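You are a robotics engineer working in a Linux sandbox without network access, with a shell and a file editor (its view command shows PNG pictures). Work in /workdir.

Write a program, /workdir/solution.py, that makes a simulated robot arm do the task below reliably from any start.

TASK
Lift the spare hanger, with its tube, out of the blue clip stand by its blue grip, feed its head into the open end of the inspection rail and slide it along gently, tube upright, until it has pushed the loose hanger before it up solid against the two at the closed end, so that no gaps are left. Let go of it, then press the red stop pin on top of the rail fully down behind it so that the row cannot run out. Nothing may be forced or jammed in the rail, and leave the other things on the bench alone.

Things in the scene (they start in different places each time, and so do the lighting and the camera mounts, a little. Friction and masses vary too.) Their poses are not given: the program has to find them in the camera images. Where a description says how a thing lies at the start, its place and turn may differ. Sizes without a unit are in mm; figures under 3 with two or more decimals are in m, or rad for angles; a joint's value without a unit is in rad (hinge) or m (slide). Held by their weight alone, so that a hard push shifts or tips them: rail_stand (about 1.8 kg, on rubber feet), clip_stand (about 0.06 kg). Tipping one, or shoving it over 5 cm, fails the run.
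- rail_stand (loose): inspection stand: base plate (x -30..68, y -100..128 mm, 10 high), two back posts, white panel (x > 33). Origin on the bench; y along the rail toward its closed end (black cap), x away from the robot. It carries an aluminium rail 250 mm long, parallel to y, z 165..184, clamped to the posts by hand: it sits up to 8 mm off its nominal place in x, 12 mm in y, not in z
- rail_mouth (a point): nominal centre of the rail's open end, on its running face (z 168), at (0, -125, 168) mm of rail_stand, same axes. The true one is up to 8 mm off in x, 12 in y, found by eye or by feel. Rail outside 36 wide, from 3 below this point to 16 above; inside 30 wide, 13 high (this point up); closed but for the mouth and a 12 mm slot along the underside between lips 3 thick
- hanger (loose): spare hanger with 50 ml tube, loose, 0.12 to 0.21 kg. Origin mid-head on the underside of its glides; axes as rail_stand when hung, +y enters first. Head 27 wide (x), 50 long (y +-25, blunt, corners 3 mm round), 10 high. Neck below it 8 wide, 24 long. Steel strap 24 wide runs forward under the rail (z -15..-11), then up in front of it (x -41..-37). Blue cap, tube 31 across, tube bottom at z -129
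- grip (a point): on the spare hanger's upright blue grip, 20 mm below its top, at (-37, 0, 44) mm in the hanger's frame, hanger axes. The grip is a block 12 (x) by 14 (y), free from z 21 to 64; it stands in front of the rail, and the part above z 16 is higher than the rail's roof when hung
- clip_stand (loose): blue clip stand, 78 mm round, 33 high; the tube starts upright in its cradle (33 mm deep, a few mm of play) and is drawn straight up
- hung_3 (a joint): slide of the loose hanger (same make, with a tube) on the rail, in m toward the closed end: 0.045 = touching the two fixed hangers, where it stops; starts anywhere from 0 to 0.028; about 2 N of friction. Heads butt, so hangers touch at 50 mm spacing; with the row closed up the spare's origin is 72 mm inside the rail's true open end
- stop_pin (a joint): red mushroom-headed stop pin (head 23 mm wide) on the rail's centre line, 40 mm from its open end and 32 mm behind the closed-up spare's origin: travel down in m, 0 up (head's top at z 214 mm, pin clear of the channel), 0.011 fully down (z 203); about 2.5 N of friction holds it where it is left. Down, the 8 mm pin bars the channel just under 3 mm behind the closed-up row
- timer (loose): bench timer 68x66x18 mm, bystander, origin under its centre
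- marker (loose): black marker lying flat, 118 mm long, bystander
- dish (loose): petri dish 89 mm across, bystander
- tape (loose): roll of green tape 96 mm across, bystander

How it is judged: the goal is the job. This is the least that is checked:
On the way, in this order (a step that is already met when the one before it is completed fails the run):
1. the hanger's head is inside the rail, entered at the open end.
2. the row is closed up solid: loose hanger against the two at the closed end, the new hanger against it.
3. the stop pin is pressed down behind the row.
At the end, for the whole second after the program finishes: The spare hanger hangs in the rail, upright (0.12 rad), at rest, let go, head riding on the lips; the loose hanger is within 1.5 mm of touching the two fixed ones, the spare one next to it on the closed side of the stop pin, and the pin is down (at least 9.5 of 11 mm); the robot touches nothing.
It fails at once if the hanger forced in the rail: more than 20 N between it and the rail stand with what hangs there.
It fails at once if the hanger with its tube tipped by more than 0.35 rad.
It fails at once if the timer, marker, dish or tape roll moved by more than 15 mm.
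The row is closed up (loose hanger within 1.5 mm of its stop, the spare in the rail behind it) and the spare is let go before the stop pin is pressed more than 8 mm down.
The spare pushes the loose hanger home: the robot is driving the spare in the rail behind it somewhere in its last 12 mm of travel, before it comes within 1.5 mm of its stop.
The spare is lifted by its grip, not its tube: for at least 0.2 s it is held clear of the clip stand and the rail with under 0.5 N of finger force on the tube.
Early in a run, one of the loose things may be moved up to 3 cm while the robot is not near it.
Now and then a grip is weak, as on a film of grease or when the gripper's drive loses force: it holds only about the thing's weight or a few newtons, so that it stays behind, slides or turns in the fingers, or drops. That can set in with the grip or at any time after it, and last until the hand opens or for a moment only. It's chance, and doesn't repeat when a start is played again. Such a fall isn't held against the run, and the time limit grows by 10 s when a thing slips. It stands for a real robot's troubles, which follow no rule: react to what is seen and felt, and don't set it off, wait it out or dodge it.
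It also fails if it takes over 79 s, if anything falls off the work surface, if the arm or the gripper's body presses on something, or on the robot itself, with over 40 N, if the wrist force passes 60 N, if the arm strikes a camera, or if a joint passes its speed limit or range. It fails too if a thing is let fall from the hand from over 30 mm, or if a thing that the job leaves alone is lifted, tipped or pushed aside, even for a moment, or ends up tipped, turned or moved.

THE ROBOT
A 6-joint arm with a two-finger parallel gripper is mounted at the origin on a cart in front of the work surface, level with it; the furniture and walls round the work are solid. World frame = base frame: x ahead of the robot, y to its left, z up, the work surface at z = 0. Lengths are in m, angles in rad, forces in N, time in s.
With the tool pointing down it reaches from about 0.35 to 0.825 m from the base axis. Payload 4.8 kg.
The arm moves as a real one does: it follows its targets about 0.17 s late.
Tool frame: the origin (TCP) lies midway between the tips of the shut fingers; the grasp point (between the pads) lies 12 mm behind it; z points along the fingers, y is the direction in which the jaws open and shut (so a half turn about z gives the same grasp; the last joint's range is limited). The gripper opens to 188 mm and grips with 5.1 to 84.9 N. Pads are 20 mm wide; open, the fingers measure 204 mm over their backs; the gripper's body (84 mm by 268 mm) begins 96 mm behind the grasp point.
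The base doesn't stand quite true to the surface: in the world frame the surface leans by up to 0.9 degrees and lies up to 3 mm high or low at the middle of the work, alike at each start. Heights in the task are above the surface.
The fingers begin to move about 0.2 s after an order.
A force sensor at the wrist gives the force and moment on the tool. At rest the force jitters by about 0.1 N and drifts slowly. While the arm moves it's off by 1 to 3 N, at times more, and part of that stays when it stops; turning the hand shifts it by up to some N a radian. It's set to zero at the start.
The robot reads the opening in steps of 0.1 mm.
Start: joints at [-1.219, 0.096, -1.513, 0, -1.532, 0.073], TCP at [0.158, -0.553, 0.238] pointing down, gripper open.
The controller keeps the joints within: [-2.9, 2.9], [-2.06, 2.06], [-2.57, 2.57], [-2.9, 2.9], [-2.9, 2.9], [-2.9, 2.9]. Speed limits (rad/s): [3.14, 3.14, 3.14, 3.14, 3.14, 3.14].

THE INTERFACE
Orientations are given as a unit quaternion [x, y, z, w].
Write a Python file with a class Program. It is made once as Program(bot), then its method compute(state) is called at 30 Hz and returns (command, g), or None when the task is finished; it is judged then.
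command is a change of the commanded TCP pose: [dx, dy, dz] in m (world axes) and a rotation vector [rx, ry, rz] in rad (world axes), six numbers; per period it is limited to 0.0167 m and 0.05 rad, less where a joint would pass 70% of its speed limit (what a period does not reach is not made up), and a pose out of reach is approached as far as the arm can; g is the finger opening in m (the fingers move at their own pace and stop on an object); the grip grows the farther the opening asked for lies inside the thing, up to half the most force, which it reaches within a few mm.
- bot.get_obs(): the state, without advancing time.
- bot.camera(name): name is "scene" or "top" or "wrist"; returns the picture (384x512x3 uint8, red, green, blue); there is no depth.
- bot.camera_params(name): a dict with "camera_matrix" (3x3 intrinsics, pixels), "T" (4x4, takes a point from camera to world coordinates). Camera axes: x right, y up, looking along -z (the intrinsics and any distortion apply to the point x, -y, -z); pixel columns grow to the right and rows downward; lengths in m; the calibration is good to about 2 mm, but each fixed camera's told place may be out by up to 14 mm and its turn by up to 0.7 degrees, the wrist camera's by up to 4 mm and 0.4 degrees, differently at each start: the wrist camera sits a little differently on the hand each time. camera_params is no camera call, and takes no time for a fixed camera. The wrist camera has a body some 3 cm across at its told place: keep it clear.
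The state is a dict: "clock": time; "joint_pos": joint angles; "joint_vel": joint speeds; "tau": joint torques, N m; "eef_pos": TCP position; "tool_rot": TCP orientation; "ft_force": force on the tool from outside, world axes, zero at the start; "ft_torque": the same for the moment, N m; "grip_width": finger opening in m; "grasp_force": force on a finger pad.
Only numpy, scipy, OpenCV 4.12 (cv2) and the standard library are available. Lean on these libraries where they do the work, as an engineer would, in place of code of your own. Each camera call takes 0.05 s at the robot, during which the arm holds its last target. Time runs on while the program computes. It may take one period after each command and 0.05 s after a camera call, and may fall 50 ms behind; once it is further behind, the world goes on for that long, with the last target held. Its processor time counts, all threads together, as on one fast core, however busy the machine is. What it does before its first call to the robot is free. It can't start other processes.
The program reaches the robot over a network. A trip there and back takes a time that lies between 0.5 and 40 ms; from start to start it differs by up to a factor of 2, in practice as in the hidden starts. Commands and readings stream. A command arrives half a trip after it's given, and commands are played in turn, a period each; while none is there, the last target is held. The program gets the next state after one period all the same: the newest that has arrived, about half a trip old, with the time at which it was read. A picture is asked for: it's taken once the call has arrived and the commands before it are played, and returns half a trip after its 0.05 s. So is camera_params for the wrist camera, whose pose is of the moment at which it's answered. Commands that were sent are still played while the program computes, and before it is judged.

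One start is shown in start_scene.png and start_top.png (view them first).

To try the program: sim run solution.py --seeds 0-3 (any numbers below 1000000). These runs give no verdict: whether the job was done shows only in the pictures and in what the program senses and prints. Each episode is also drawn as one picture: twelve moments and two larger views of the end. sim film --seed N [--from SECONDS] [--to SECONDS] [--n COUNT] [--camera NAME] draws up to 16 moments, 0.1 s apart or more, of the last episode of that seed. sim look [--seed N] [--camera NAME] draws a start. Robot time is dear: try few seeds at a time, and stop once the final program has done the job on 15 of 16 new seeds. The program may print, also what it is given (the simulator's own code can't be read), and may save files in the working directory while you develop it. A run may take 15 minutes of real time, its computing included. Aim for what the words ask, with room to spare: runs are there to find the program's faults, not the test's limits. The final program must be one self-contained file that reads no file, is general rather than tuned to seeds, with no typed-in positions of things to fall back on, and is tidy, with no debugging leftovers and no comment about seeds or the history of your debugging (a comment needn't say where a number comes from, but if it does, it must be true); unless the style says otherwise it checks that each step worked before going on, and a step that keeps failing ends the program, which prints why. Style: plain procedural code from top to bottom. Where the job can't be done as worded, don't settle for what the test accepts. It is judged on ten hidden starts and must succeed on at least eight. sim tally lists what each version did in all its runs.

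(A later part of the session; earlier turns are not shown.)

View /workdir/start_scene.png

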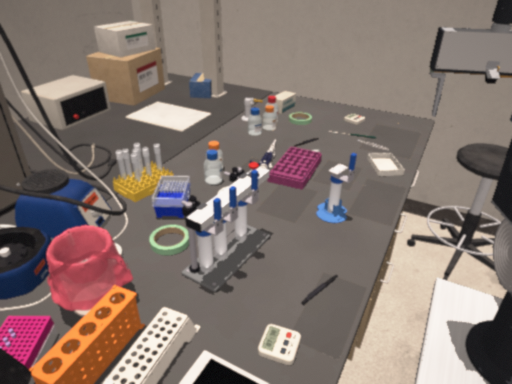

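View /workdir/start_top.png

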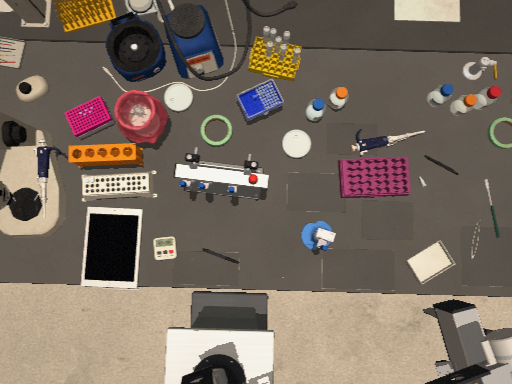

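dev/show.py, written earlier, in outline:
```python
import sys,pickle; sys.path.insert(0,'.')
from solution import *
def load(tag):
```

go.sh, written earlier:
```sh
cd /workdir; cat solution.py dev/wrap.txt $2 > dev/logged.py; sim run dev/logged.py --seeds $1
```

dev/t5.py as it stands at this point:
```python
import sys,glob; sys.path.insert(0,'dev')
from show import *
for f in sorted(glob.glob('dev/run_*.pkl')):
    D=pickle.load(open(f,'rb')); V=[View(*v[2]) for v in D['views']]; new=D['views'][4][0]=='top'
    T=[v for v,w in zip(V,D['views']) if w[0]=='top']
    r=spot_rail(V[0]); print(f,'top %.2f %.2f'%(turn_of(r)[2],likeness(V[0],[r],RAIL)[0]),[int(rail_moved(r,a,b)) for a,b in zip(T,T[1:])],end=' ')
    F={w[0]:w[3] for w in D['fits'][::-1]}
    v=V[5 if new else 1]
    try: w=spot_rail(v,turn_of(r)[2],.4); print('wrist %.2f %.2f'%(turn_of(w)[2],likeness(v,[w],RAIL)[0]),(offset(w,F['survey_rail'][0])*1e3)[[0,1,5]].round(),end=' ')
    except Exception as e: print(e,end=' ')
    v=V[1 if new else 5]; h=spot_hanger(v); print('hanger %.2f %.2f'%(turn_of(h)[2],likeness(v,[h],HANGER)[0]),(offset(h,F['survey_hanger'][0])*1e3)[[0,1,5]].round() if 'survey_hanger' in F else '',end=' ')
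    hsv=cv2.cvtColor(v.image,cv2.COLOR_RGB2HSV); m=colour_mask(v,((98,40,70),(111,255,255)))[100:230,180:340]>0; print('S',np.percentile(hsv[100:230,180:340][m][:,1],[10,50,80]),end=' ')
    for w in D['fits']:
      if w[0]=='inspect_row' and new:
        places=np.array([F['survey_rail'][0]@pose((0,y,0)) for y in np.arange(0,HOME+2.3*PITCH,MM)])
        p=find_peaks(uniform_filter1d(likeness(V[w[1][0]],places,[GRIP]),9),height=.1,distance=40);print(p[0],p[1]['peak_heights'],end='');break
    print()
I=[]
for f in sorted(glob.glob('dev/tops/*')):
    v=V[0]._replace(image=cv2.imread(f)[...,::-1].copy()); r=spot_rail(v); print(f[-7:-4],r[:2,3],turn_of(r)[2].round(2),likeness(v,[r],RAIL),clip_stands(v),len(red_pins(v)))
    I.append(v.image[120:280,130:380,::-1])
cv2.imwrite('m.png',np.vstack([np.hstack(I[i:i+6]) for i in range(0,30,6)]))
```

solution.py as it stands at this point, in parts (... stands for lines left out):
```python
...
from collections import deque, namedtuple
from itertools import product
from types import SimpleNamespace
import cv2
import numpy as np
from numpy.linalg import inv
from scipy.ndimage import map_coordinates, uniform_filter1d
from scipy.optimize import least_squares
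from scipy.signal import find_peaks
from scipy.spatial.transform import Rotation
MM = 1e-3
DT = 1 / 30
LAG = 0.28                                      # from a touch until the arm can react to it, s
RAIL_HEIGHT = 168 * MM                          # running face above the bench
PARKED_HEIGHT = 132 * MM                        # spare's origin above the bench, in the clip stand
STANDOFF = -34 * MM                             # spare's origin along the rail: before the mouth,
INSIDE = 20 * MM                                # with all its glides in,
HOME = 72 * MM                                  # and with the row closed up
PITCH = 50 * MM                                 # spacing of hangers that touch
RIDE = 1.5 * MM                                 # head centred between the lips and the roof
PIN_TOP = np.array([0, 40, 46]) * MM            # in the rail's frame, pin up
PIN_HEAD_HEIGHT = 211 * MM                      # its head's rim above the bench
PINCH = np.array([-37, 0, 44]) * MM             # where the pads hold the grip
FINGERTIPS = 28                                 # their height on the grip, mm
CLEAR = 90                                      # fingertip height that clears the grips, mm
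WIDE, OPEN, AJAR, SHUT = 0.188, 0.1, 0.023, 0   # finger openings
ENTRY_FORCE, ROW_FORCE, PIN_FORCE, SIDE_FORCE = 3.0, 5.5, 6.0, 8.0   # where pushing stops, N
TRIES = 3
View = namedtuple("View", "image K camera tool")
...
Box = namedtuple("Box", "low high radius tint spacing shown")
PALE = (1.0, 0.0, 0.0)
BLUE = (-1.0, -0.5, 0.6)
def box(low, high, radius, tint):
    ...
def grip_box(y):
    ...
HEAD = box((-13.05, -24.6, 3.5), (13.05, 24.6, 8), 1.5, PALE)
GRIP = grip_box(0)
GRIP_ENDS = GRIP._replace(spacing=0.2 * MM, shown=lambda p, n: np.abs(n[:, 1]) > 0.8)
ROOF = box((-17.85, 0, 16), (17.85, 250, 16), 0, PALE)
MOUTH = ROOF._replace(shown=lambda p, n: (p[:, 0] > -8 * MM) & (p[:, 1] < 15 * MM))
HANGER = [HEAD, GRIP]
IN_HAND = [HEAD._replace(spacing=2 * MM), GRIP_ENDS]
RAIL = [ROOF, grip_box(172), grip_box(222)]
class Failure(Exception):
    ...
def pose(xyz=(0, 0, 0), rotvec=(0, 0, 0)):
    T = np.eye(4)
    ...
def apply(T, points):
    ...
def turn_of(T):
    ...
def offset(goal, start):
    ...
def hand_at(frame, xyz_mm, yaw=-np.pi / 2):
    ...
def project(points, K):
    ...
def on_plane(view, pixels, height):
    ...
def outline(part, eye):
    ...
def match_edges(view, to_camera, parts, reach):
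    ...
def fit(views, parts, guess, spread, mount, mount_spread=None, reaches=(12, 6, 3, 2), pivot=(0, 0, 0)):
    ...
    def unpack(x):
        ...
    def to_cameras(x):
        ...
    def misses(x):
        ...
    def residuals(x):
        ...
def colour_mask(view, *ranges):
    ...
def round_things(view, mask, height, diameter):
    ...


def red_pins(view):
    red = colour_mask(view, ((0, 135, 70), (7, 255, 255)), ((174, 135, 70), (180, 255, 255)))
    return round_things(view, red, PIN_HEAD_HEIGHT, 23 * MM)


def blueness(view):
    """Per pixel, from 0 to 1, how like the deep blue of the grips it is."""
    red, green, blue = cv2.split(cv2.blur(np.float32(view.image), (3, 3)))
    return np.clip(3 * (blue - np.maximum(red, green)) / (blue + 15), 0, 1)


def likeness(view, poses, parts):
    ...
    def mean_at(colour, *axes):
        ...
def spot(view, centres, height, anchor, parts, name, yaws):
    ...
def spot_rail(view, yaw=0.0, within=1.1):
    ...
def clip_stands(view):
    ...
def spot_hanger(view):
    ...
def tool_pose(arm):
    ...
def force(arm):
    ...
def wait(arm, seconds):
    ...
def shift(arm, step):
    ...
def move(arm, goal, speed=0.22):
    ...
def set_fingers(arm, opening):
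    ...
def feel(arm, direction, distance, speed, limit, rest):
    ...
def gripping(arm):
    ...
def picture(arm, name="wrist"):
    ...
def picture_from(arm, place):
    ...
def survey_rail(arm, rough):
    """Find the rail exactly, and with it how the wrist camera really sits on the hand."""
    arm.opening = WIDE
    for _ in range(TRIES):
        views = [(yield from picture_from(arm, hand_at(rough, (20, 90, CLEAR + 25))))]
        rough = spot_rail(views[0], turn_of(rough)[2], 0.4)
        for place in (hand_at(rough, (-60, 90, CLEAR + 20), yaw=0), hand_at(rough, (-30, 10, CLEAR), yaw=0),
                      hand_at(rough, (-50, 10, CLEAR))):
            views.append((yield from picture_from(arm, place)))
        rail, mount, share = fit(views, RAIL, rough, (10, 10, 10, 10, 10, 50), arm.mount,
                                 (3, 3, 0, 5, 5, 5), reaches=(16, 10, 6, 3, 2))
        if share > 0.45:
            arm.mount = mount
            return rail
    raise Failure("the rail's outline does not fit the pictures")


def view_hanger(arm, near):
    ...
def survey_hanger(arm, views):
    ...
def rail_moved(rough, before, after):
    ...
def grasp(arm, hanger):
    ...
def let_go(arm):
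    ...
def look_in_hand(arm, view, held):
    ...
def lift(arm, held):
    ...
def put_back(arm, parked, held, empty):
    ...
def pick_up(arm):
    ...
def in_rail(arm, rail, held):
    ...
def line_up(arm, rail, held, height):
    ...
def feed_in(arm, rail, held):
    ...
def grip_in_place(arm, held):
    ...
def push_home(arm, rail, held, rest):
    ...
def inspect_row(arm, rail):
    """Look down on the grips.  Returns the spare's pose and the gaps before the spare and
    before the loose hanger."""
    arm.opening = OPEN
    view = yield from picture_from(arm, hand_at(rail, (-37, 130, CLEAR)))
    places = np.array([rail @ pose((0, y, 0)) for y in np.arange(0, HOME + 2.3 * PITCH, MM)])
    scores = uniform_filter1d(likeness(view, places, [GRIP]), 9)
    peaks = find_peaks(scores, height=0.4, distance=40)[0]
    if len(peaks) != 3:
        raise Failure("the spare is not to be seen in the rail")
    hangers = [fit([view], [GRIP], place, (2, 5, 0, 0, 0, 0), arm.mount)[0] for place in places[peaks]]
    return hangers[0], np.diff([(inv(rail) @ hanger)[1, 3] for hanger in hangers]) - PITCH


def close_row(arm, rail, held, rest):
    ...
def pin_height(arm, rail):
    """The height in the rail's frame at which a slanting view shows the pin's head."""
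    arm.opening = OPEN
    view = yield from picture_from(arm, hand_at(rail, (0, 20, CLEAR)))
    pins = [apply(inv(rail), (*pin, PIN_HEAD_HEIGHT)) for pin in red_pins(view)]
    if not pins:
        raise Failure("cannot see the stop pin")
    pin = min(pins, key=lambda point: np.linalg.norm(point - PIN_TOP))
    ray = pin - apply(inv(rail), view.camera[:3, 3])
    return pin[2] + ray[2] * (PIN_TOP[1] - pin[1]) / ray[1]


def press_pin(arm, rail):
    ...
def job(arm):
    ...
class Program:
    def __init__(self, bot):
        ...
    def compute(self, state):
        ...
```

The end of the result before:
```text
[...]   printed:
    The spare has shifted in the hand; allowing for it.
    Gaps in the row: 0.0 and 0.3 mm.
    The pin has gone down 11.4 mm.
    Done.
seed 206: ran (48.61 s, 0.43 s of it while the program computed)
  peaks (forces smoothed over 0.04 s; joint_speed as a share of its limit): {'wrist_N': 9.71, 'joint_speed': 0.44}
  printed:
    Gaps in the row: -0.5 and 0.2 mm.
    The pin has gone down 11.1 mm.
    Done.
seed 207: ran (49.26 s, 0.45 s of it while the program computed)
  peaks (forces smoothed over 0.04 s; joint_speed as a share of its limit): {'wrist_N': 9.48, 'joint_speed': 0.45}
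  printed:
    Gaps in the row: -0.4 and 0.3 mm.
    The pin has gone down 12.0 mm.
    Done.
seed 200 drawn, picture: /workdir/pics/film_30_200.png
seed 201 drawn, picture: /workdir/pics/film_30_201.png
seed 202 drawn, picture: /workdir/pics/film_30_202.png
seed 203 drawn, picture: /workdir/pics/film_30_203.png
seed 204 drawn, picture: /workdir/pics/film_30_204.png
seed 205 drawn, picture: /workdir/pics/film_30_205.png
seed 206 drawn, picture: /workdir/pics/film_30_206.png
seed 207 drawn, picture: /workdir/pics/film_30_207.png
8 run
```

```bash
cd /workdir; bash dev/go.sh 200 | grep saved; f=$(ls -t dev/run_*.pkl | head -1); python3 - $f <<'E'
import sys; sys.path.insert(0,'dev')
from show import *
D=pickle.load(open(sys.argv[1],'rb')); V=[View(*v[2]) for v in D['views']]; v=V[-1]
r=spot_rail(V[0]); print(r[:3,3],turn_of(r),red_pins(v))
m=colour_mask(v,((0, 135, 70), (7, 255, 255)), ((174, 135, 70), (180, 255, 255)))
for c in red_pins(v):
    P=[pose((*c,.168),(0,0,turn_of(r)[2]+a))@pose((0,-.04,0)) for a in np.arange(-.1,.1,.02)]
    for p in RAIL: print(likeness(v,P,[p]))
cv2.imwrite('m.png',np.hstack([V[0].image,v.image,np.dstack([m*255]*3)])[...,::-1])
E
```

View /workdir/m.png

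```text
    saved 51407 8.0333
[ 0.62 -0.09  0.17] [ 0.    0.   -0.16] [array([ 0.63, -0.02])]
[0.08 0.15 0.17 0.18 0.19 0.19 0.19 0.19 0.2  0.19]
[ 0.01  0.01 -0.01  0.01  0.01 -0.   -0.01 -0.04 -0.01 -0.03]
[0. 0. 0. 0. 0. 0. 0. 0. 0. 0.]
```

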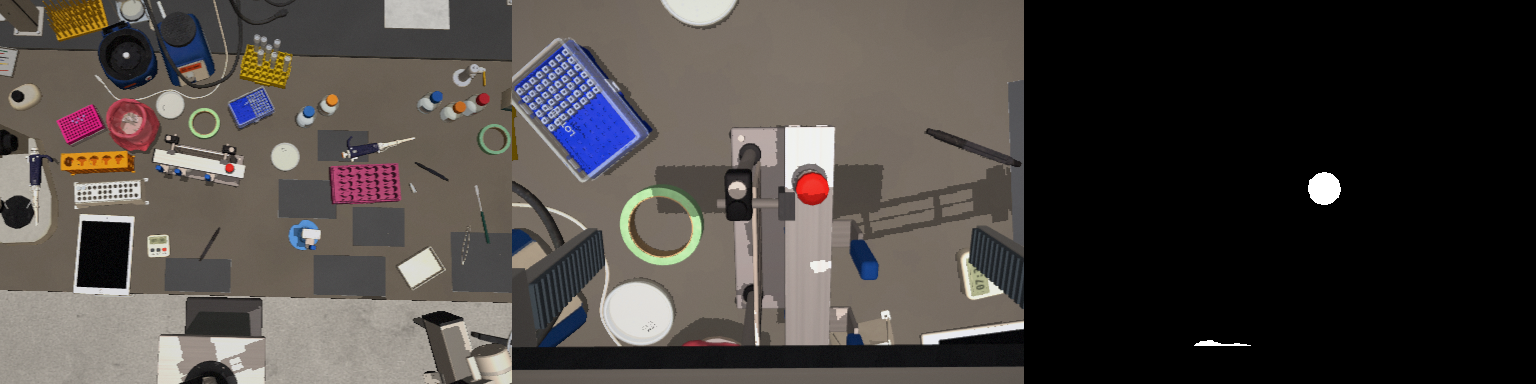

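```bash
cd /workdir; python3 - <<'E'
s=open('solution.py').read()
def rep(a,b):
    global s
    assert a in s,a
    s=s.replace(a,b)
rep('''        rough = spot_rail(views[0], turn_of(rough)[2], 0.4)
        for place in (hand_at(rough, (-60, 90, CLEAR + 20), yaw=0), hand_at(rough, (-30, 10, CLEAR), yaw=0),
                      hand_at(rough, (-50, 10, CLEAR))):
''','''        x, y, _ = nearest_pin(views[0], rough) - PIN_TOP
        rough = rough @ pose((x, y, 0))
        views.append((yield from picture_from(arm, hand_at(rough, (-60, 105, CLEAR + 20), yaw=0))))
        rough = spot_rail(views[1], turn_of(rough)[2], 0.4)
        for place in hand_at(rough, (-30, 10, CLEAR), yaw=0), hand_at(rough, (-50, 10, CLEAR)):
''')
rep('''    pins = [apply(inv(rail), (*pin, PIN_HEAD_HEIGHT)) for pin in red_pins(view)]
    if not pins:
        raise Failure("cannot see the stop pin")
    pin = min(pins, key=lambda point: np.linalg.norm(point - PIN_TOP))
''','''    pin = nearest_pin(view, rail)
''')
rep('''def blueness''','''def nearest_pin(view, rail):
    """Where, in the rail's frame, the stop pin's head is seen, taking it to be up."""
    pins = [apply(inv(rail), (*pin, PIN_HEAD_HEIGHT)) for pin in red_pins(view)]
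    if not pins:
        raise Failure("cannot see the stop pin")
    return min(pins, key=lambda point: np.linalg.norm(point - PIN_TOP))


def blueness''')
open('solution.py','w').write(s)
E
python3 - <<'E'
import sys; sys.path.insert(0,'dev')
from show import *
for t in 12562,71665,41159,91917,43637,24981:
    D=load(t); V=D['V']; r=spot_rail(V[6],turn_of(D['rail'])[2]+.1,.4)
    X,_,q=fit(V[5:9],RAIL,r,(10,10,10,10,10,50),inv(V[5].tool)@V[5].camera,(3,3,0,5,5,5),reaches=(16,10,6,3,2))
    print(offset(r,D['rail'])*1e3,likeness(V[6],[r],RAIL),offset(X,D['rail'])*1e3,round(q,2))
E
sim run solution.py --seeds 200
```

```text
[ 2.38  0.38 -1.36  0.47 -3.35 15.  ] [0.74] [-0.    0.   -0.    0.   -0.01 -0.  ] 0.8
[-2.09 -0.28  1.93  2.93 -3.54 15.  ] [0.73] [ 0.   -0.    0.   -0.    0.02  0.01] 0.84
[-0.39  4.3   3.48 -1.73 -3.16 15.  ] [0.68] [-0.  0. -0.  0.  0. -0.] 0.74
[-0.31  0.24  1.02 -0.64 -4.6  15.  ] [0.67] [-0.   -0.    0.   -0.   -0.   -0.01] 0.75
[ 0.46 -2.35 -0.28  0.59 -3.63  0.  ] [0.71] [-0. -0.  0. -0. -0. -0.] 0.85
[-1.43  0.41 -0.56 -0.77 -3.69 15.  ] [0.76] [-0. -0.  0.  0. -0. -0.] 0.83
seed 200: ran (49.15 s, 0.47 s of it while the program computed)
  peaks (forces smoothed over 0.04 s; joint_speed as a share of its limit): {'wrist_N': 10.44, 'joint_speed': 0.44}
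  printed:
    Gaps in the row: -0.1 and 0.1 mm.
    The pin has gone down 11.8 mm.
    Done.
seed 200 drawn, picture: /workdir/pics/film_32_200.png
1 run
```

```bash
cd /workdir; sim run solution.py --seeds 300-307
```

```text
seed 300: ran (63.75 s, 0.51 s of it while the program computed)
  peaks (forces smoothed over 0.04 s; joint_speed as a share of its limit): {'wrist_N': 11.22, 'joint_speed': 0.44}
  printed:
    Gaps in the row: 0.9 and 27.2 mm.
    Gaps in the row: 0.1 and 27.2 mm.
    Gaps in the row: 0.3 and 0.2 mm.
    The pin has gone down 10.9 mm.
    Done.
seed 301: ran (48.41 s, 0.42 s of it while the program computed)
  peaks (forces smoothed over 0.04 s; joint_speed as a share of its limit): {'wrist_N': 10.15, 'joint_speed': 0.46}
  printed:
    Gaps in the row: -0.4 and 0.4 mm.
    Stopped: cannot see the stop pin.
seed 302: ran (48.78 s, 0.43 s of it while the program computed)
  peaks (forces smoothed over 0.04 s; joint_speed as a share of its limit): {'wrist_N': 11.08, 'joint_speed': 0.44}
  printed:
    Gaps in the row: -0.1 and 0.2 mm.
    The pin has gone down 11.6 mm.
    Done.
seed 303: ran (48.86 s, 0.47 s of it while the program computed)
  peaks (forces smoothed over 0.04 s; joint_speed as a share of its limit): {'wrist_N': 10.36, 'joint_speed': 0.44}
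  printed:
    Gaps in the row: -0.3 and 0.2 mm.
    The pin has gone down 11.3 mm.
    Done.
seed 304: ran (48.21 s, 0.37 s of it while the program computed)
  peaks (forces smoothed over 0.04 s; joint_speed as a share of its limit): {'wrist_N': 9.99, 'joint_speed': 0.45}
  printed:
    Gaps in the row: -0.3 and 0.3 mm.
    The pin has gone down 11.0 mm.
    Done.
seed 305: ran (48.82 s, 0.47 s of it while the program computed)
  peaks (forces smoothed over 0.04 s; joint_speed as a share of its limit): {'wrist_N': 10.34, 'joint_speed': 0.46}
  printed:
    Gaps in the row: -0.2 and 0.5 mm.
    The pin has gone down 10.8 mm.
    Done.
seed 306: ran (48.43 s, 0.41 s of it while the program computed)
  peaks (forces smoothed over 0.04 s; joint_speed as a share of its limit): {'wrist_N': 9.8, 'joint_speed': 0.45}
  printed:
    The spare has shifted in the hand; allowing for it.
    Gaps in the row: -0.2 and 0.2 mm.
    The pin has gone down 11.4 mm.
    Done.
seed 307: ran (49.54 s, 0.52 s of it while the program computed)
  peaks (forces smoothed over 0.04 s; joint_speed as a share of its limit): {'wrist_N': 10.17, 'joint_speed': 0.47}
  printed:
    Gaps in the row: 0.3 and 0.2 mm.
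    The pin has gone down 11.7 mm.
    Done.
seed 300 drawn, picture: /workdir/pics/film_40_300.png
seed 301 drawn, picture: /workdir/pics/film_40_301.png
seed 302 drawn, picture: /workdir/pics/film_40_302.png
seed 303 drawn, picture: /workdir/pics/film_40_303.png
seed 304 drawn, picture: /workdir/pics/film_40_304.png
seed 305 drawn, picture: /workdir/pics/film_40_305.png
seed 306 drawn, picture: /workdir/pics/film_40_306.png
seed 307 drawn, picture: /workdir/pics/film_40_307.png
8 run
```

```bash
cd /workdir; bash dev/go.sh 300 dev/verb.txt | grep -v look_in_hand;  t=$(ls -t dev/run_*.pkl | head -1 | tr -dc 0-9); python3 dev/show.py $t log 29 33 3; python3 dev/show.py $t pics 15 16 17 18
```

View /workdir/pics/film_40_301.png

View /workdir/m.png

```text
seed 300: ran (49.39 s, 0.45 s of it while the program computed)
  peaks (forces smoothed over 0.04 s; joint_speed as a share of its limit): {'wrist_N': 11.11, 'joint_speed': 0.44}
  printed:
    15.2 survey_rail [5, 6, 7, 8] d [ 0.86  2.7  -1.17] [-0.68  4.29 -1.93] q 0.83 [596.   -51.79 166.83] [  -0.16    4.34 -121.93]
    17.5 survey_hanger [1, 2, 3, 9] d [-0.02  2.   -0.54] [ 1.37  6.83 39.12] q 0.98 [ 505.39 -275.19  131.46] [  0.28   6.96 177.53]
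    20.9 lift [11] d [ 0.21 -0.01  0.01] [-5.07 -0.14  0.29] q 1.00
    26.1 line_up [15] d [-0.03  0.04  0.  ] [-0.  0. -0.] q 0.95
    31.8 grip_in_place [16] d [ 0.   -0.02  0.  ] [-0.61  0.    0.  ] q 1.00
    32.3 grip_in_place [17] d [ 0.   -0.02  0.  ] [-0.45  0.   -0.  ] q 1.00
    33.0 grip_in_place [18] d [ 0.   -0.01  0.  ] [-0.26  0.   -0.  ] q 1.00
    33.5 grip_in_place [19] d [ 0.   -0.01  0.  ] [-0.23  0.    0.  ] q 1.00
    34.1 grip_in_place [20] d [ 0.   -0.02  0.  ] [-0.43 -0.   -0.  ] q 1.00
    34.7 grip_in_place [21] d [-0.   -0.03  0.  ] [-0.84  0.    0.  ] q 1.00
    39.4 inspect_row [22] d [ 0.01 -0.15  0.  ] [-0.  0. -0.] q 1.00
    39.4 inspect_row [22] d [ 0.34 -0.44 -0.  ] [-0.  0. -0.] q 1.00
    39.4 inspect_row [22] d [0.32 1.85 0.  ] [-0.  0. -0.] q 1.00
    Gaps in the row: -0.3 and 0.3 mm.
    The pin has gone down 11.5 mm.
    Done.
    saved 20197 47.9333
       feed_in/feel  26.5-31.2 [-0.5 -0.7 -1.6] [ 0.5  0.1 -0.6] grip 42
       push_home     31.3-36.6 [-1.1 -5.5 -1.5] [ 0.5  0.  -0.4] grip 42
       let_go        36.6-38.1 [-1.5 -6.9 -0.8] [0.3 2.  0.9] grip 0
       press_pin     39.4-47.9 [-2.7 -3.  -1.8] [ 0.6  0.9 11.3] grip 0
seed 300 drawn, picture: /workdir/pics/film_41_300.png
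1 run
29.02 [-37.37  -6.71  29.45] [-0.09 -3.09 -0.04] [-0. -0. -0.] F [-0.3  -0.2  -1.28] g 11.8 42.4 feed_in/feel/shift
29.12 [-37.39  -5.53  29.46] [-0.11 -3.1  -0.02] [-0. -0. -1.] F [-0.01  0.17 -1.02] g 11.8 42.4 feed_in/feel/shift
29.23 [-37.42  -4.34  29.46] [-0.14 -3.12 -0.02] [-0. -0. -0.] F [-0.09  0.04 -1.15] g 11.8 42.4 feed_in/feel/shift
29.32 [-37.46  -3.14  29.46] [-0.18 -3.12 -0.03] [-0. -0. -1.] F [-0.42 -0.47 -1.32] g 11.8 42.4 feed_in/feel/shift
29.43 [-37.51  -1.96  29.44] [-0.23 -3.14 -0.05] [-0. -0. -0.] F [-0.31 -0.01 -1.16] g 11.8 42.4 feed_in/feel/shift
29.52 [-37.55  -0.75  29.45] [-0.27 -3.13 -0.03] [-0. -0. -0.] F [-0.01 -0.49 -1.08] g 11.8 42.4 feed_in/feel/shift
29.62 [-37.58   0.44  29.48] [-0.3  -3.14 -0.01] [-0. -0. -0.] F [ 0.38 -0.2  -0.97] g 11.8 42.4 feed_in/feel/shift
29.73 [-37.63   1.62  29.46] [-0.35 -3.16 -0.03] [-0. -0. -1.] F [ 0.32  0.01 -1.17] g 11.8 42.4 feed_in/feel/shift
29.82 [-37.67   2.83  29.48] [-0.39 -3.14 -0.01] [-0. -0. -0.] F [-0.35 -0.16 -1.35] g 11.8 42.4 feed_in/feel/shift
29.93 [-37.74   4.02  29.46] [-0.46 -3.16 -0.03] [-0. -0. -0.] F [ 0.35 -0.02 -1.09] g 11.8 42.4 feed_in/feel/shift
30.02 [-37.79   5.19  29.46] [-0.51 -3.18 -0.02] [-0. -0. -0.] F [-0.36 -0.13 -0.94] g 11.8 42.4 feed_in/feel/shift
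30.12 [-37.86   6.39  29.46] [-0.58 -3.19 -0.03] [-0. -0. -0.] F [ 0.09 -0.31 -1.01] g 11.8 42.4 feed_in/feel/shift
30.23 [-37.9    7.59  29.46] [-0.62 -3.19 -0.03] [-0. -0. -0.] F [-0.17 -0.54 -1.23] g 11.8 42.4 feed_in/feel/shift
30.32 [-37.97   8.76  29.47] [-0.69 -3.21 -0.02] [-0.  0. -0.] F [-0.09 -0.33 -1.54] g 11.8 42.4 feed_in/feel/shift
30.43 [-38.03   9.96  29.47] [-0.75 -3.21 -0.02] [-0.  0. -0.] F [-0.17 -0.44 -1.48] g 11.8 42.4 feed_in/feel/shift
30.52 [-37.55  11.22  30.  ] [-0.27 -3.16  0.51] [-0. -1. -0.] F [ 0.65  0.03 -0.36] g 11.8 42.4 feed_in/feel/shift
30.62 [-37.49  12.4   29.64] [-0.21 -3.17  0.15] [-0. -0. -0.] F [-0.29 -0.39 -1.29] g 11.8 42.4 feed_in/feel/shift
30.73 [-37.4   13.62  29.55] [-0.12 -3.16  0.06] [-0. -0. -0.] F [-0.2  -0.55 -1.18] g 11.8 42.4 feed_in/feel/shift
30.82 [-37.35  14.84  29.49] [-0.07 -3.14 -0.  ] [-0. -0. -0.] F [ 0.19 -0.2  -1.2 ] g 11.8 42.4 feed_in/feel/shift
30.93 [-37.31  16.03  29.47] [-0.03 -3.14 -0.02] [-0. -0. -0.] F [ 0.05  0.05 -1.49] g 11.8 42.4 feed_in/feel/shift
31.02 [-37.29  17.23  29.47] [-0.01 -3.15 -0.02] [-0. -0. -0.] F [ 0.14 -0.44 -1.21] g 11.8 42.4 feed_in/feel/shift
31.12 [-37.27  18.44  29.48] [ 0.01 -3.14 -0.01] [-0. -0. -0.] F [ 0.28 -0.42 -1.48] g 11.8 42.4 feed_in/feel/shift
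31.23 [-37.27  19.63  29.46] [ 0.01 -3.15 -0.03] [-0. -0. -0.] F [-0.25 -0.34 -1.39] g 11.8 42.4 feed_in/feel/shift
31.32 [-37.26  20.83  29.5 ] [ 0.02 -3.55  0.01] [-0. -0. -0.] F [-0.18 -0.34 -1.29] g 11.8 42.4 w/push_home/feel/shift
31.43 [-37.28  22.06  29.47] [ 0.   -3.91 -0.02] [-0. -0. -0.] F [-0.21 -0.13 -1.11] g 11.8 42.4 w/push_home/feel/shift
31.52 [-37.26  23.51  29.49] [ 0.02 -4.07  0.  ] [-0. -0. -1.] F [ 0.35  0.03 -0.96] g 11.8 42.4 w/push_home/feel/shift
31.62 [-37.27  25.08  29.47] [ 0.01 -4.1  -0.02] [-0. -0. -0.] F [ 0.25 -0.01 -1.48] g 11.8 42.4 w/push_home/feel/shift
31.73 [-37.26  26.66  29.5 ] [ 0.02 -4.11  0.01] [-0. -0. -0.] F [-0.24  0.01 -1.54] g 11.8 42.4 w/push_home/feel/shift
31.96 [-37.3   30.16  29.46] [-0.02 -2.21 -0.03] [ 0. -0. -0.] F [-0.61 -0.41 -1.22] g 11.8 42.4 w/push_home/feel/shift
32.06 [-37.29  30.76  29.47] [-0.01 -3.22 -0.02] [ 0. -0. -0.] F [-0.33 -0.71 -1.28] g 11.8 42.4 w/push_home/feel/shift
32.16 [-37.29  31.88  29.47] [-0.01 -3.7  -0.02] [ 0. -0. -1.] F [-0.62 -0.5  -1.17] g 11.8 42.4 w/push_home/feel/shift
32.26 [-37.29  33.31  29.47] [-0.01 -3.87 -0.02] [ 0. -0. -1.] F [-0.57 -0.39 -1.47] g 11.8 42.4 w/push_home/feel/shift
32.49 [-37.4   36.57  29.47] [-0.12 -2.21 -0.01] [-0.  0. -2.] F [-0.02 -1.5  -1.27] g 11.8 42.4 w/push_home/feel/shift
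32.59 [-37.37  36.41  29.46] [-0.09 -3.97 -0.03] [ 0.  0. -3.] F [-0.02 -0.87 -1.44] g 11.8 42.4 w/push_home/feel/shift
32.69 [-37.33  36.61  29.47] [-0.05 -5.37 -0.02] [-0.  0. -4.] F [-0.61 -1.43 -1.19] g 11.8 42.4 w/push_home/feel/shift
32.79 [-37.15  36.59  29.45] [ 0.13 -6.99 -0.04] [-0.  0. -6.] F [-0.17 -1.08 -1.41] g 11.8 42.4 w/push_home/feel/shift
32.89 [-37.16  38.5   29.45] [ 0.12 -6.68 -0.04] [-0.  0. -6.] F [ 0.58 -1.99 -1.13] g 11.8 42.4 w/push_home/feel/shift
32.99 [-37.18  40.98  29.5 ] [ 0.1  -5.8   0.01] [-1.  0. -4.] F [ 0.46 -2.24 -0.79] g 11.8 42.4 w/push_home/feel/shift
```

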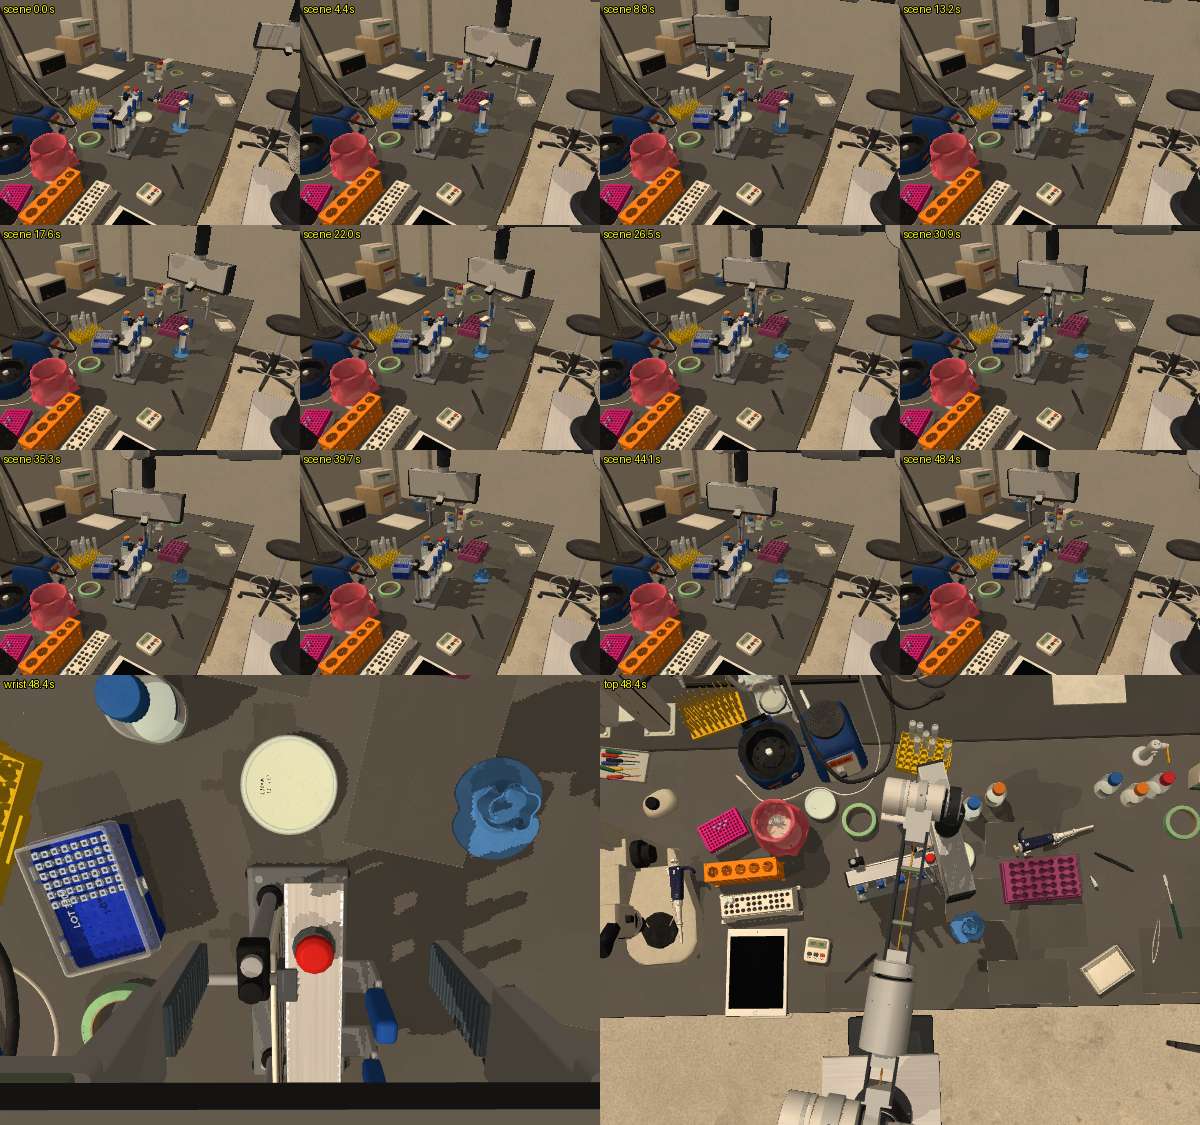

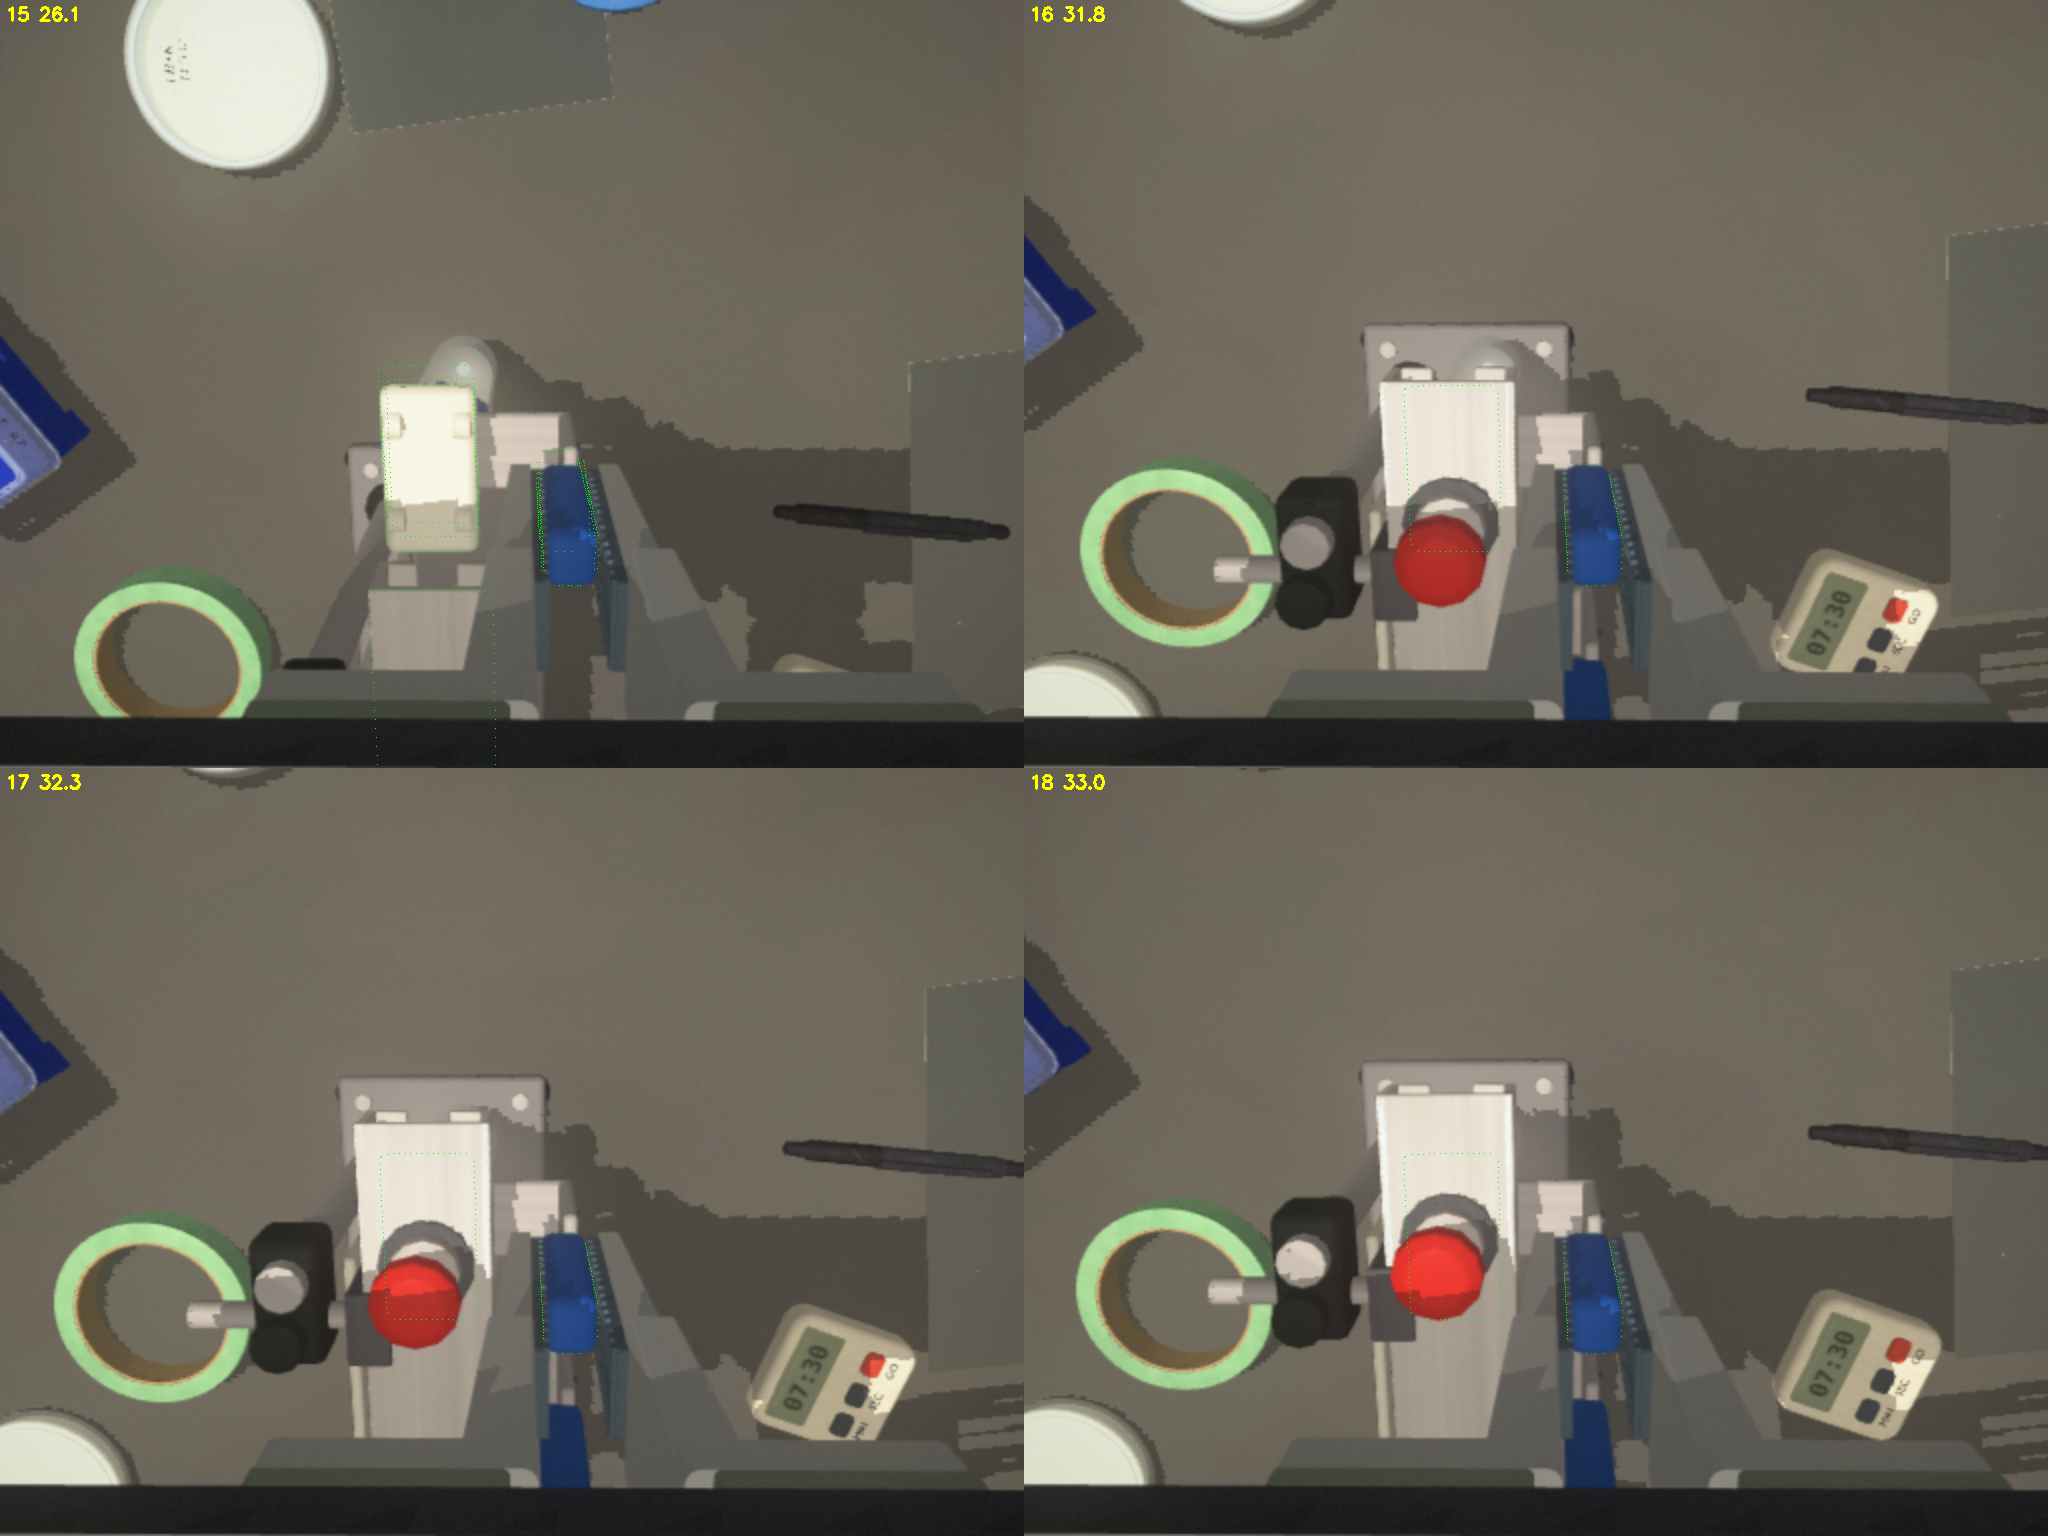

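```bash
cd /workdir; f=$(sim film --seed 301 --from 45.6 --to 47.2 --n 8 --camera wrist | grep -o '/workdir.*png'); cp $f m.png; python3 - <<'E'
import cv2,numpy as np
rng=np.random.default_rng(0); bad=[0,0]; worst=[0,0]
for i in range(4000):
    y,x=np.mgrid[:60,:60]; c=30+rng.random(2); m=np.uint8(np.hypot(x-c[0],(y-c[1])*.97)<16+rng.random())
    k=cv2.findContours(m,0,1)[0][0][:,0]/33; a=rng.random()*6; k=k@[[np.cos(a),np.sin(a)],[-np.sin(a),np.cos(a)]]+[27,-4]
    for j,r in enumerate((cv2.minEnclosingCircle(np.float32(k))[1],cv2.minEnclosingCircle(np.float32((k-k.mean(0))*230))[1]/230)):
        bad[j]+=not .46<r<.55; worst[j]=max(worst[j],abs(r-.5))
print(bad,worst)
E
```

View /workdir/m.png

```text
[0, 0] [0.030836522579193115, 0.03073637589164402]
```

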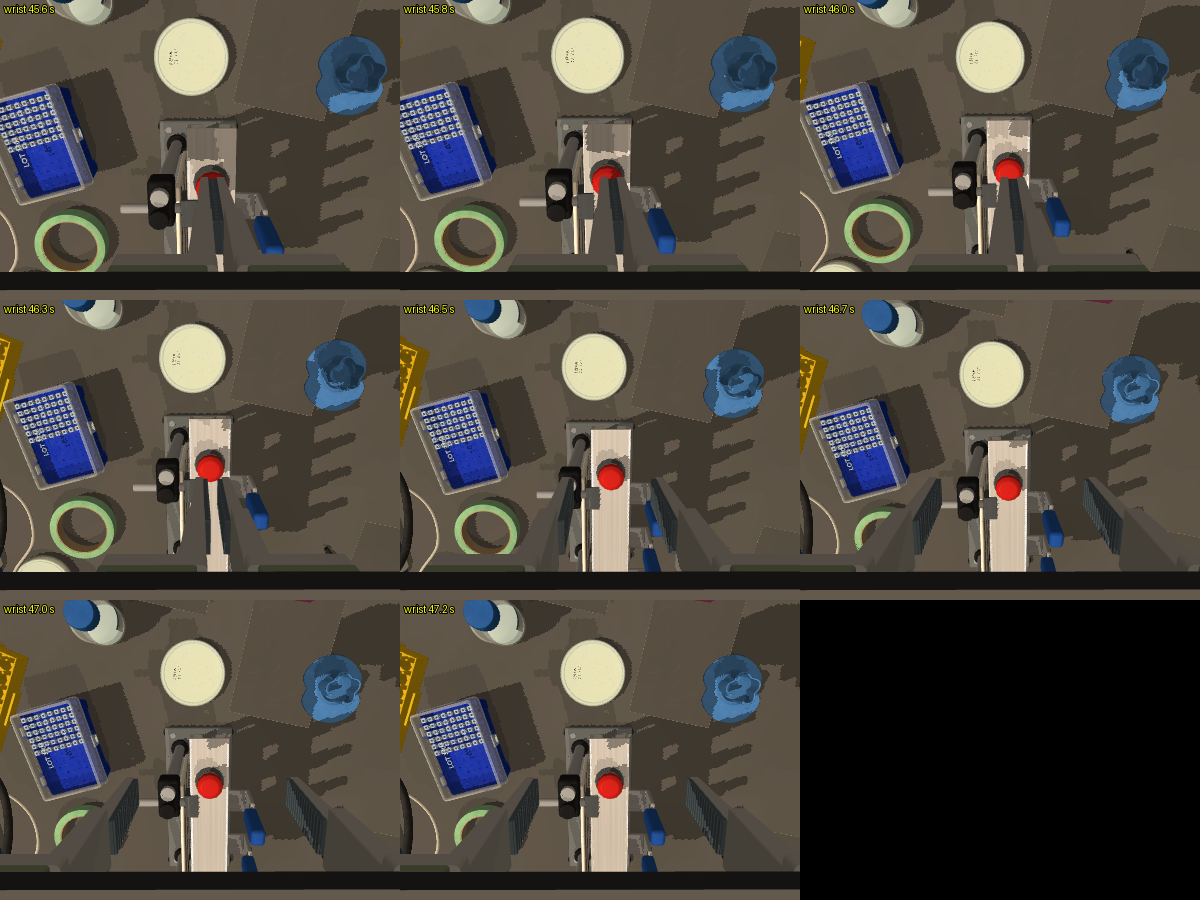

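```bash
cd /workdir; bash dev/go.sh 301; t=$(ls -t dev/run_*.pkl | head -1 | tr -dc 0-9); python3 - $t <<'E'
import sys; sys.path.insert(0,'dev')
from show import *
D=load(sys.argv[1]); I=[]; rng=np.random.default_rng(0)
for v in D['V'][-2:]:
    m=colour_mask(v,((0, 135, 70), (7, 255, 255)), ((174, 135, 70), (180, 255, 255)))
    h=cv2.cvtColor(v.image,cv2.COLOR_RGB2HSV); print(np.percentile(h[v.image[...,0]>2.0*v.image[...,1]+20],[5,50,95],axis=0),red_pins(v))
    I.append(np.vstack([v.image[...,::-1],np.dstack([m*255]*3)])); R=[]
    for i in range(600):
        w=v._replace(image=np.uint8(np.clip(cv2.warpAffine(v.image,np.c_[np.eye(2),rng.random(2)],(512,384))+rng.integers(-3,4,v.image.shape),0,255)))
        m=colour_mask(w,((0, 135, 70), (7, 255, 255)), ((174, 135, 70), (180, 255, 255)))
        c=max(cv2.findContours(m,0,1)[0],key=len); R.append(cv2.minEnclosingCircle(np.float32(on_plane(w,c[:,0],.211)[:,:2]/.023))[1])
    print(np.sort(R)[[0,1,300,-3,-2,-1]])
cv2.imwrite('m.png',np.hstack(I))
E
```

View /workdir/m.png

```text
seed 301: ran (48.36 s, 0.43 s of it while the program computed)
  peaks (forces smoothed over 0.04 s; joint_speed as a share of its limit): {'wrist_N': 10.18, 'joint_speed': 0.46}
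  printed:
    14.9 survey_rail [5, 6, 7, 8] d [ 0.05 -2.13 -2.97] [ 0.55  3.08 -9.3 ] q 0.81 [ 663.72 -182.18  165.03] [ -0.13   3.12 215.7 ]
    16.9 survey_hanger [1, 2, 3, 9] d [ 0.45 -2.73 -1.11] [  0.02   5.88 -38.28] q 0.94 [ 495.19 -254.14  130.89] [   1.65    5.65 -299.88]
    25.7 line_up [15] d [ 0.01 -0.13  0.  ] [-0. -0.  0.] q 1.00
    Gaps in the row: -0.5 and 0.4 mm.
    The pin has gone down 11.0 mm.
    Done.
    saved 16933 46.9417
       feed_in/feel  26.0-30.7 [-0.5 -0.4 -2.2] [ 0.4  0.5 -1.2] grip 42
       push_home     30.7-35.8 [-0.9 -5.  -2.1] [ 1.2  0.2 -0.9] grip 42
       let_go        35.8-37.3 [-0.9 -6.1 -1.8] [1.5 2.8 0.4] grip 0
       press_pin     38.6-46.9 [-1.  -2.5 -1.9] [ 1.2  1.7 10. ] grip 0
seed 301 drawn, picture: /workdir/pics/film_42_301.png
1 run
[[  1.  147.  230.9]
 [  2.  152.  241. ]
 [  2.  168.  246. ]] [array([ 0.66, -0.14])]
[0.46 0.46 0.47 0.48 0.48 0.48]
[[  1. 144. 223.]
 [  1. 146. 240.]
 [  2. 148. 243.]] [array([ 0.66, -0.15])]
[0.3  0.32 0.44 0.45 0.45 0.45]
```

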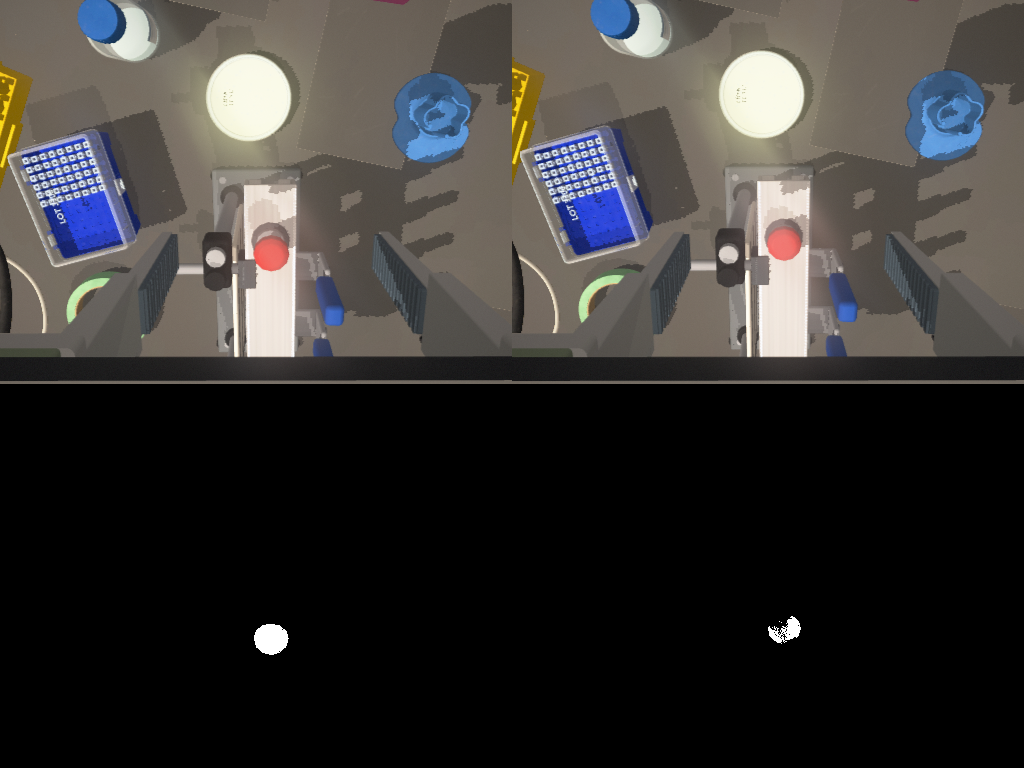

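```bash
cd /workdir; sed -i 's/((0, 135, 70), (7, 255, 255)), ((174, 135, 70)/((0, 85, 70), (7, 255, 255)), ((174, 85, 70)/; s/find_peaks(scores, height=0.4/find_peaks(scores, height=0.3/' solution.py; python3 - <<'E'
import sys,glob; sys.path.insert(0,'dev')
from show import *
for f in sorted(glob.glob('dev/run_*.pkl')):
    D=pickle.load(open(f,'rb')); V=[View(*v[2]) for v in D['views']]; F={w[0]:w for w in D['fits']}
    r=spot_rail(V[0]); print(f,turn_of(r)[2].round(2),[len(red_pins(v)) for v in V[:1]+V[5:7]+V[-2:]],end=' ')
    if 'inspect_row' in F and D['views'][4][0]=='top':
        rail=F['survey_rail'][3][0]; h=[]
        for v in V[-2:]:
            pin=nearest_pin(v,rail); ray=pin-apply(inv(rail),v.camera[:3,3]); h.append(pin[2]+ray[2]*(PIN_TOP[1]-pin[1])/ray[1])
        places=np.array([rail@pose((0,y,0)) for y in np.arange(0,HOME+2.3*PITCH,MM)])
        p=find_peaks(uniform_filter1d(likeness(V[F['inspect_row'][1][0]],places,[GRIP]),9),height=.05,distance=40)
        print(round((h[0]-h[1])*1e3,1),p[1]['peak_heights'],offset(spot_rail(V[6],turn_of(r)[2],.4),rail)[[0,1,5]]*1e3,end='')
    print()
o=[]
for f in sorted(glob.glob('dev/tops/*')):
    v=V[0]._replace(image=cv2.imread(f)[...,::-1].copy()); r=spot_rail(v); o.append((len(red_pins(v)),turn_of(r)[2],likeness(v,[r],RAIL)[0]))
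print(np.array(o).T)
E
```

```text
dev/run_12562.pkl -0.17 [1, 1, 1, 1, 1] 11.3 [0.86 0.97 0.99] [1.94 0.66 9.63]
dev/run_16933.pkl 0.22 [1, 1, 1, 1, 1] 11.2 [0.78 0.63 0.77] [-0.84  2.42  9.3 ]
dev/run_20197.pkl -0.14 [1, 1, 1, 1, 1] 11.5 [0.88 0.91 0.92] [-1.15 -2.14  1.93]
dev/run_24981.pkl -0.08 [1, 1, 1, 1, 1] 10.9 [0.83 0.94 0.9 ] [-1.41  0.65 16.85]
dev/run_34739.pkl -0.2 [1, 0, 0, 1, 1] 
dev/run_41159.pkl -0.1 [1, 1, 1, 1, 1] 9.8 [0.89 0.97 0.99] [-0.55  4.35  9.16]
dev/run_43637.pkl -0.13 [1, 1, 1, 1, 1] 10.9 [0.88 0.96 0.98] [ 1.1  -2.27 12.77]
dev/run_51407.pkl -0.16 [1, 1, 1, 1] 
dev/run_51413.pkl -0.07 [1, 0, 0, 1, 1] 
dev/run_546.pkl -0.25 [1, 0, 1, 0, 0] 
dev/run_71665.pkl -0.23 [1, 1, 1, 1, 1] 11.2 [0.9  0.97 0.99] [-2.35 -0.32 10.85]
dev/run_85280.pkl -0.23 [1, 1, 1, 0, 0] 
dev/run_91917.pkl 0.19 [1, 1, 1, 1, 1] 10.7 [0.86 0.93 0.95] [-0.34  0.18 14.51]
dev/run_98360.pkl 0.22 [1, 0, 0, 1, 1] 
[[ 1.    1.    1.    1.    1.    1.    1.    1.    1.    1.    1.    1.    1.    1.    1.    1.    1.    1.    1.    1.    1.    1.    1.    1.    1.    1.    1.
   1.    1.    1.  ]
 [-0.26 -0.01 -0.11  0.16 -0.2   0.01 -0.07  0.11 -0.13 -0.13 -0.05  0.08 -0.26  0.01  0.07  0.13  0.17 -0.11 -0.19 -0.17  0.07  0.02 -0.14 -0.2   0.1  -0.2   0.23
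   0.17 -0.05  0.14]
 [ 0.56  0.5   0.63  0.58  0.75  0.66  0.71  0.58  0.7   0.69  0.65  0.61  0.66  0.48  0.59  0.64  0.68  0.57  0.59  0.69  0.61  0.53  0.61  0.61  0.7   0.63  0.64
   0.58  0.71  0.71]]
```

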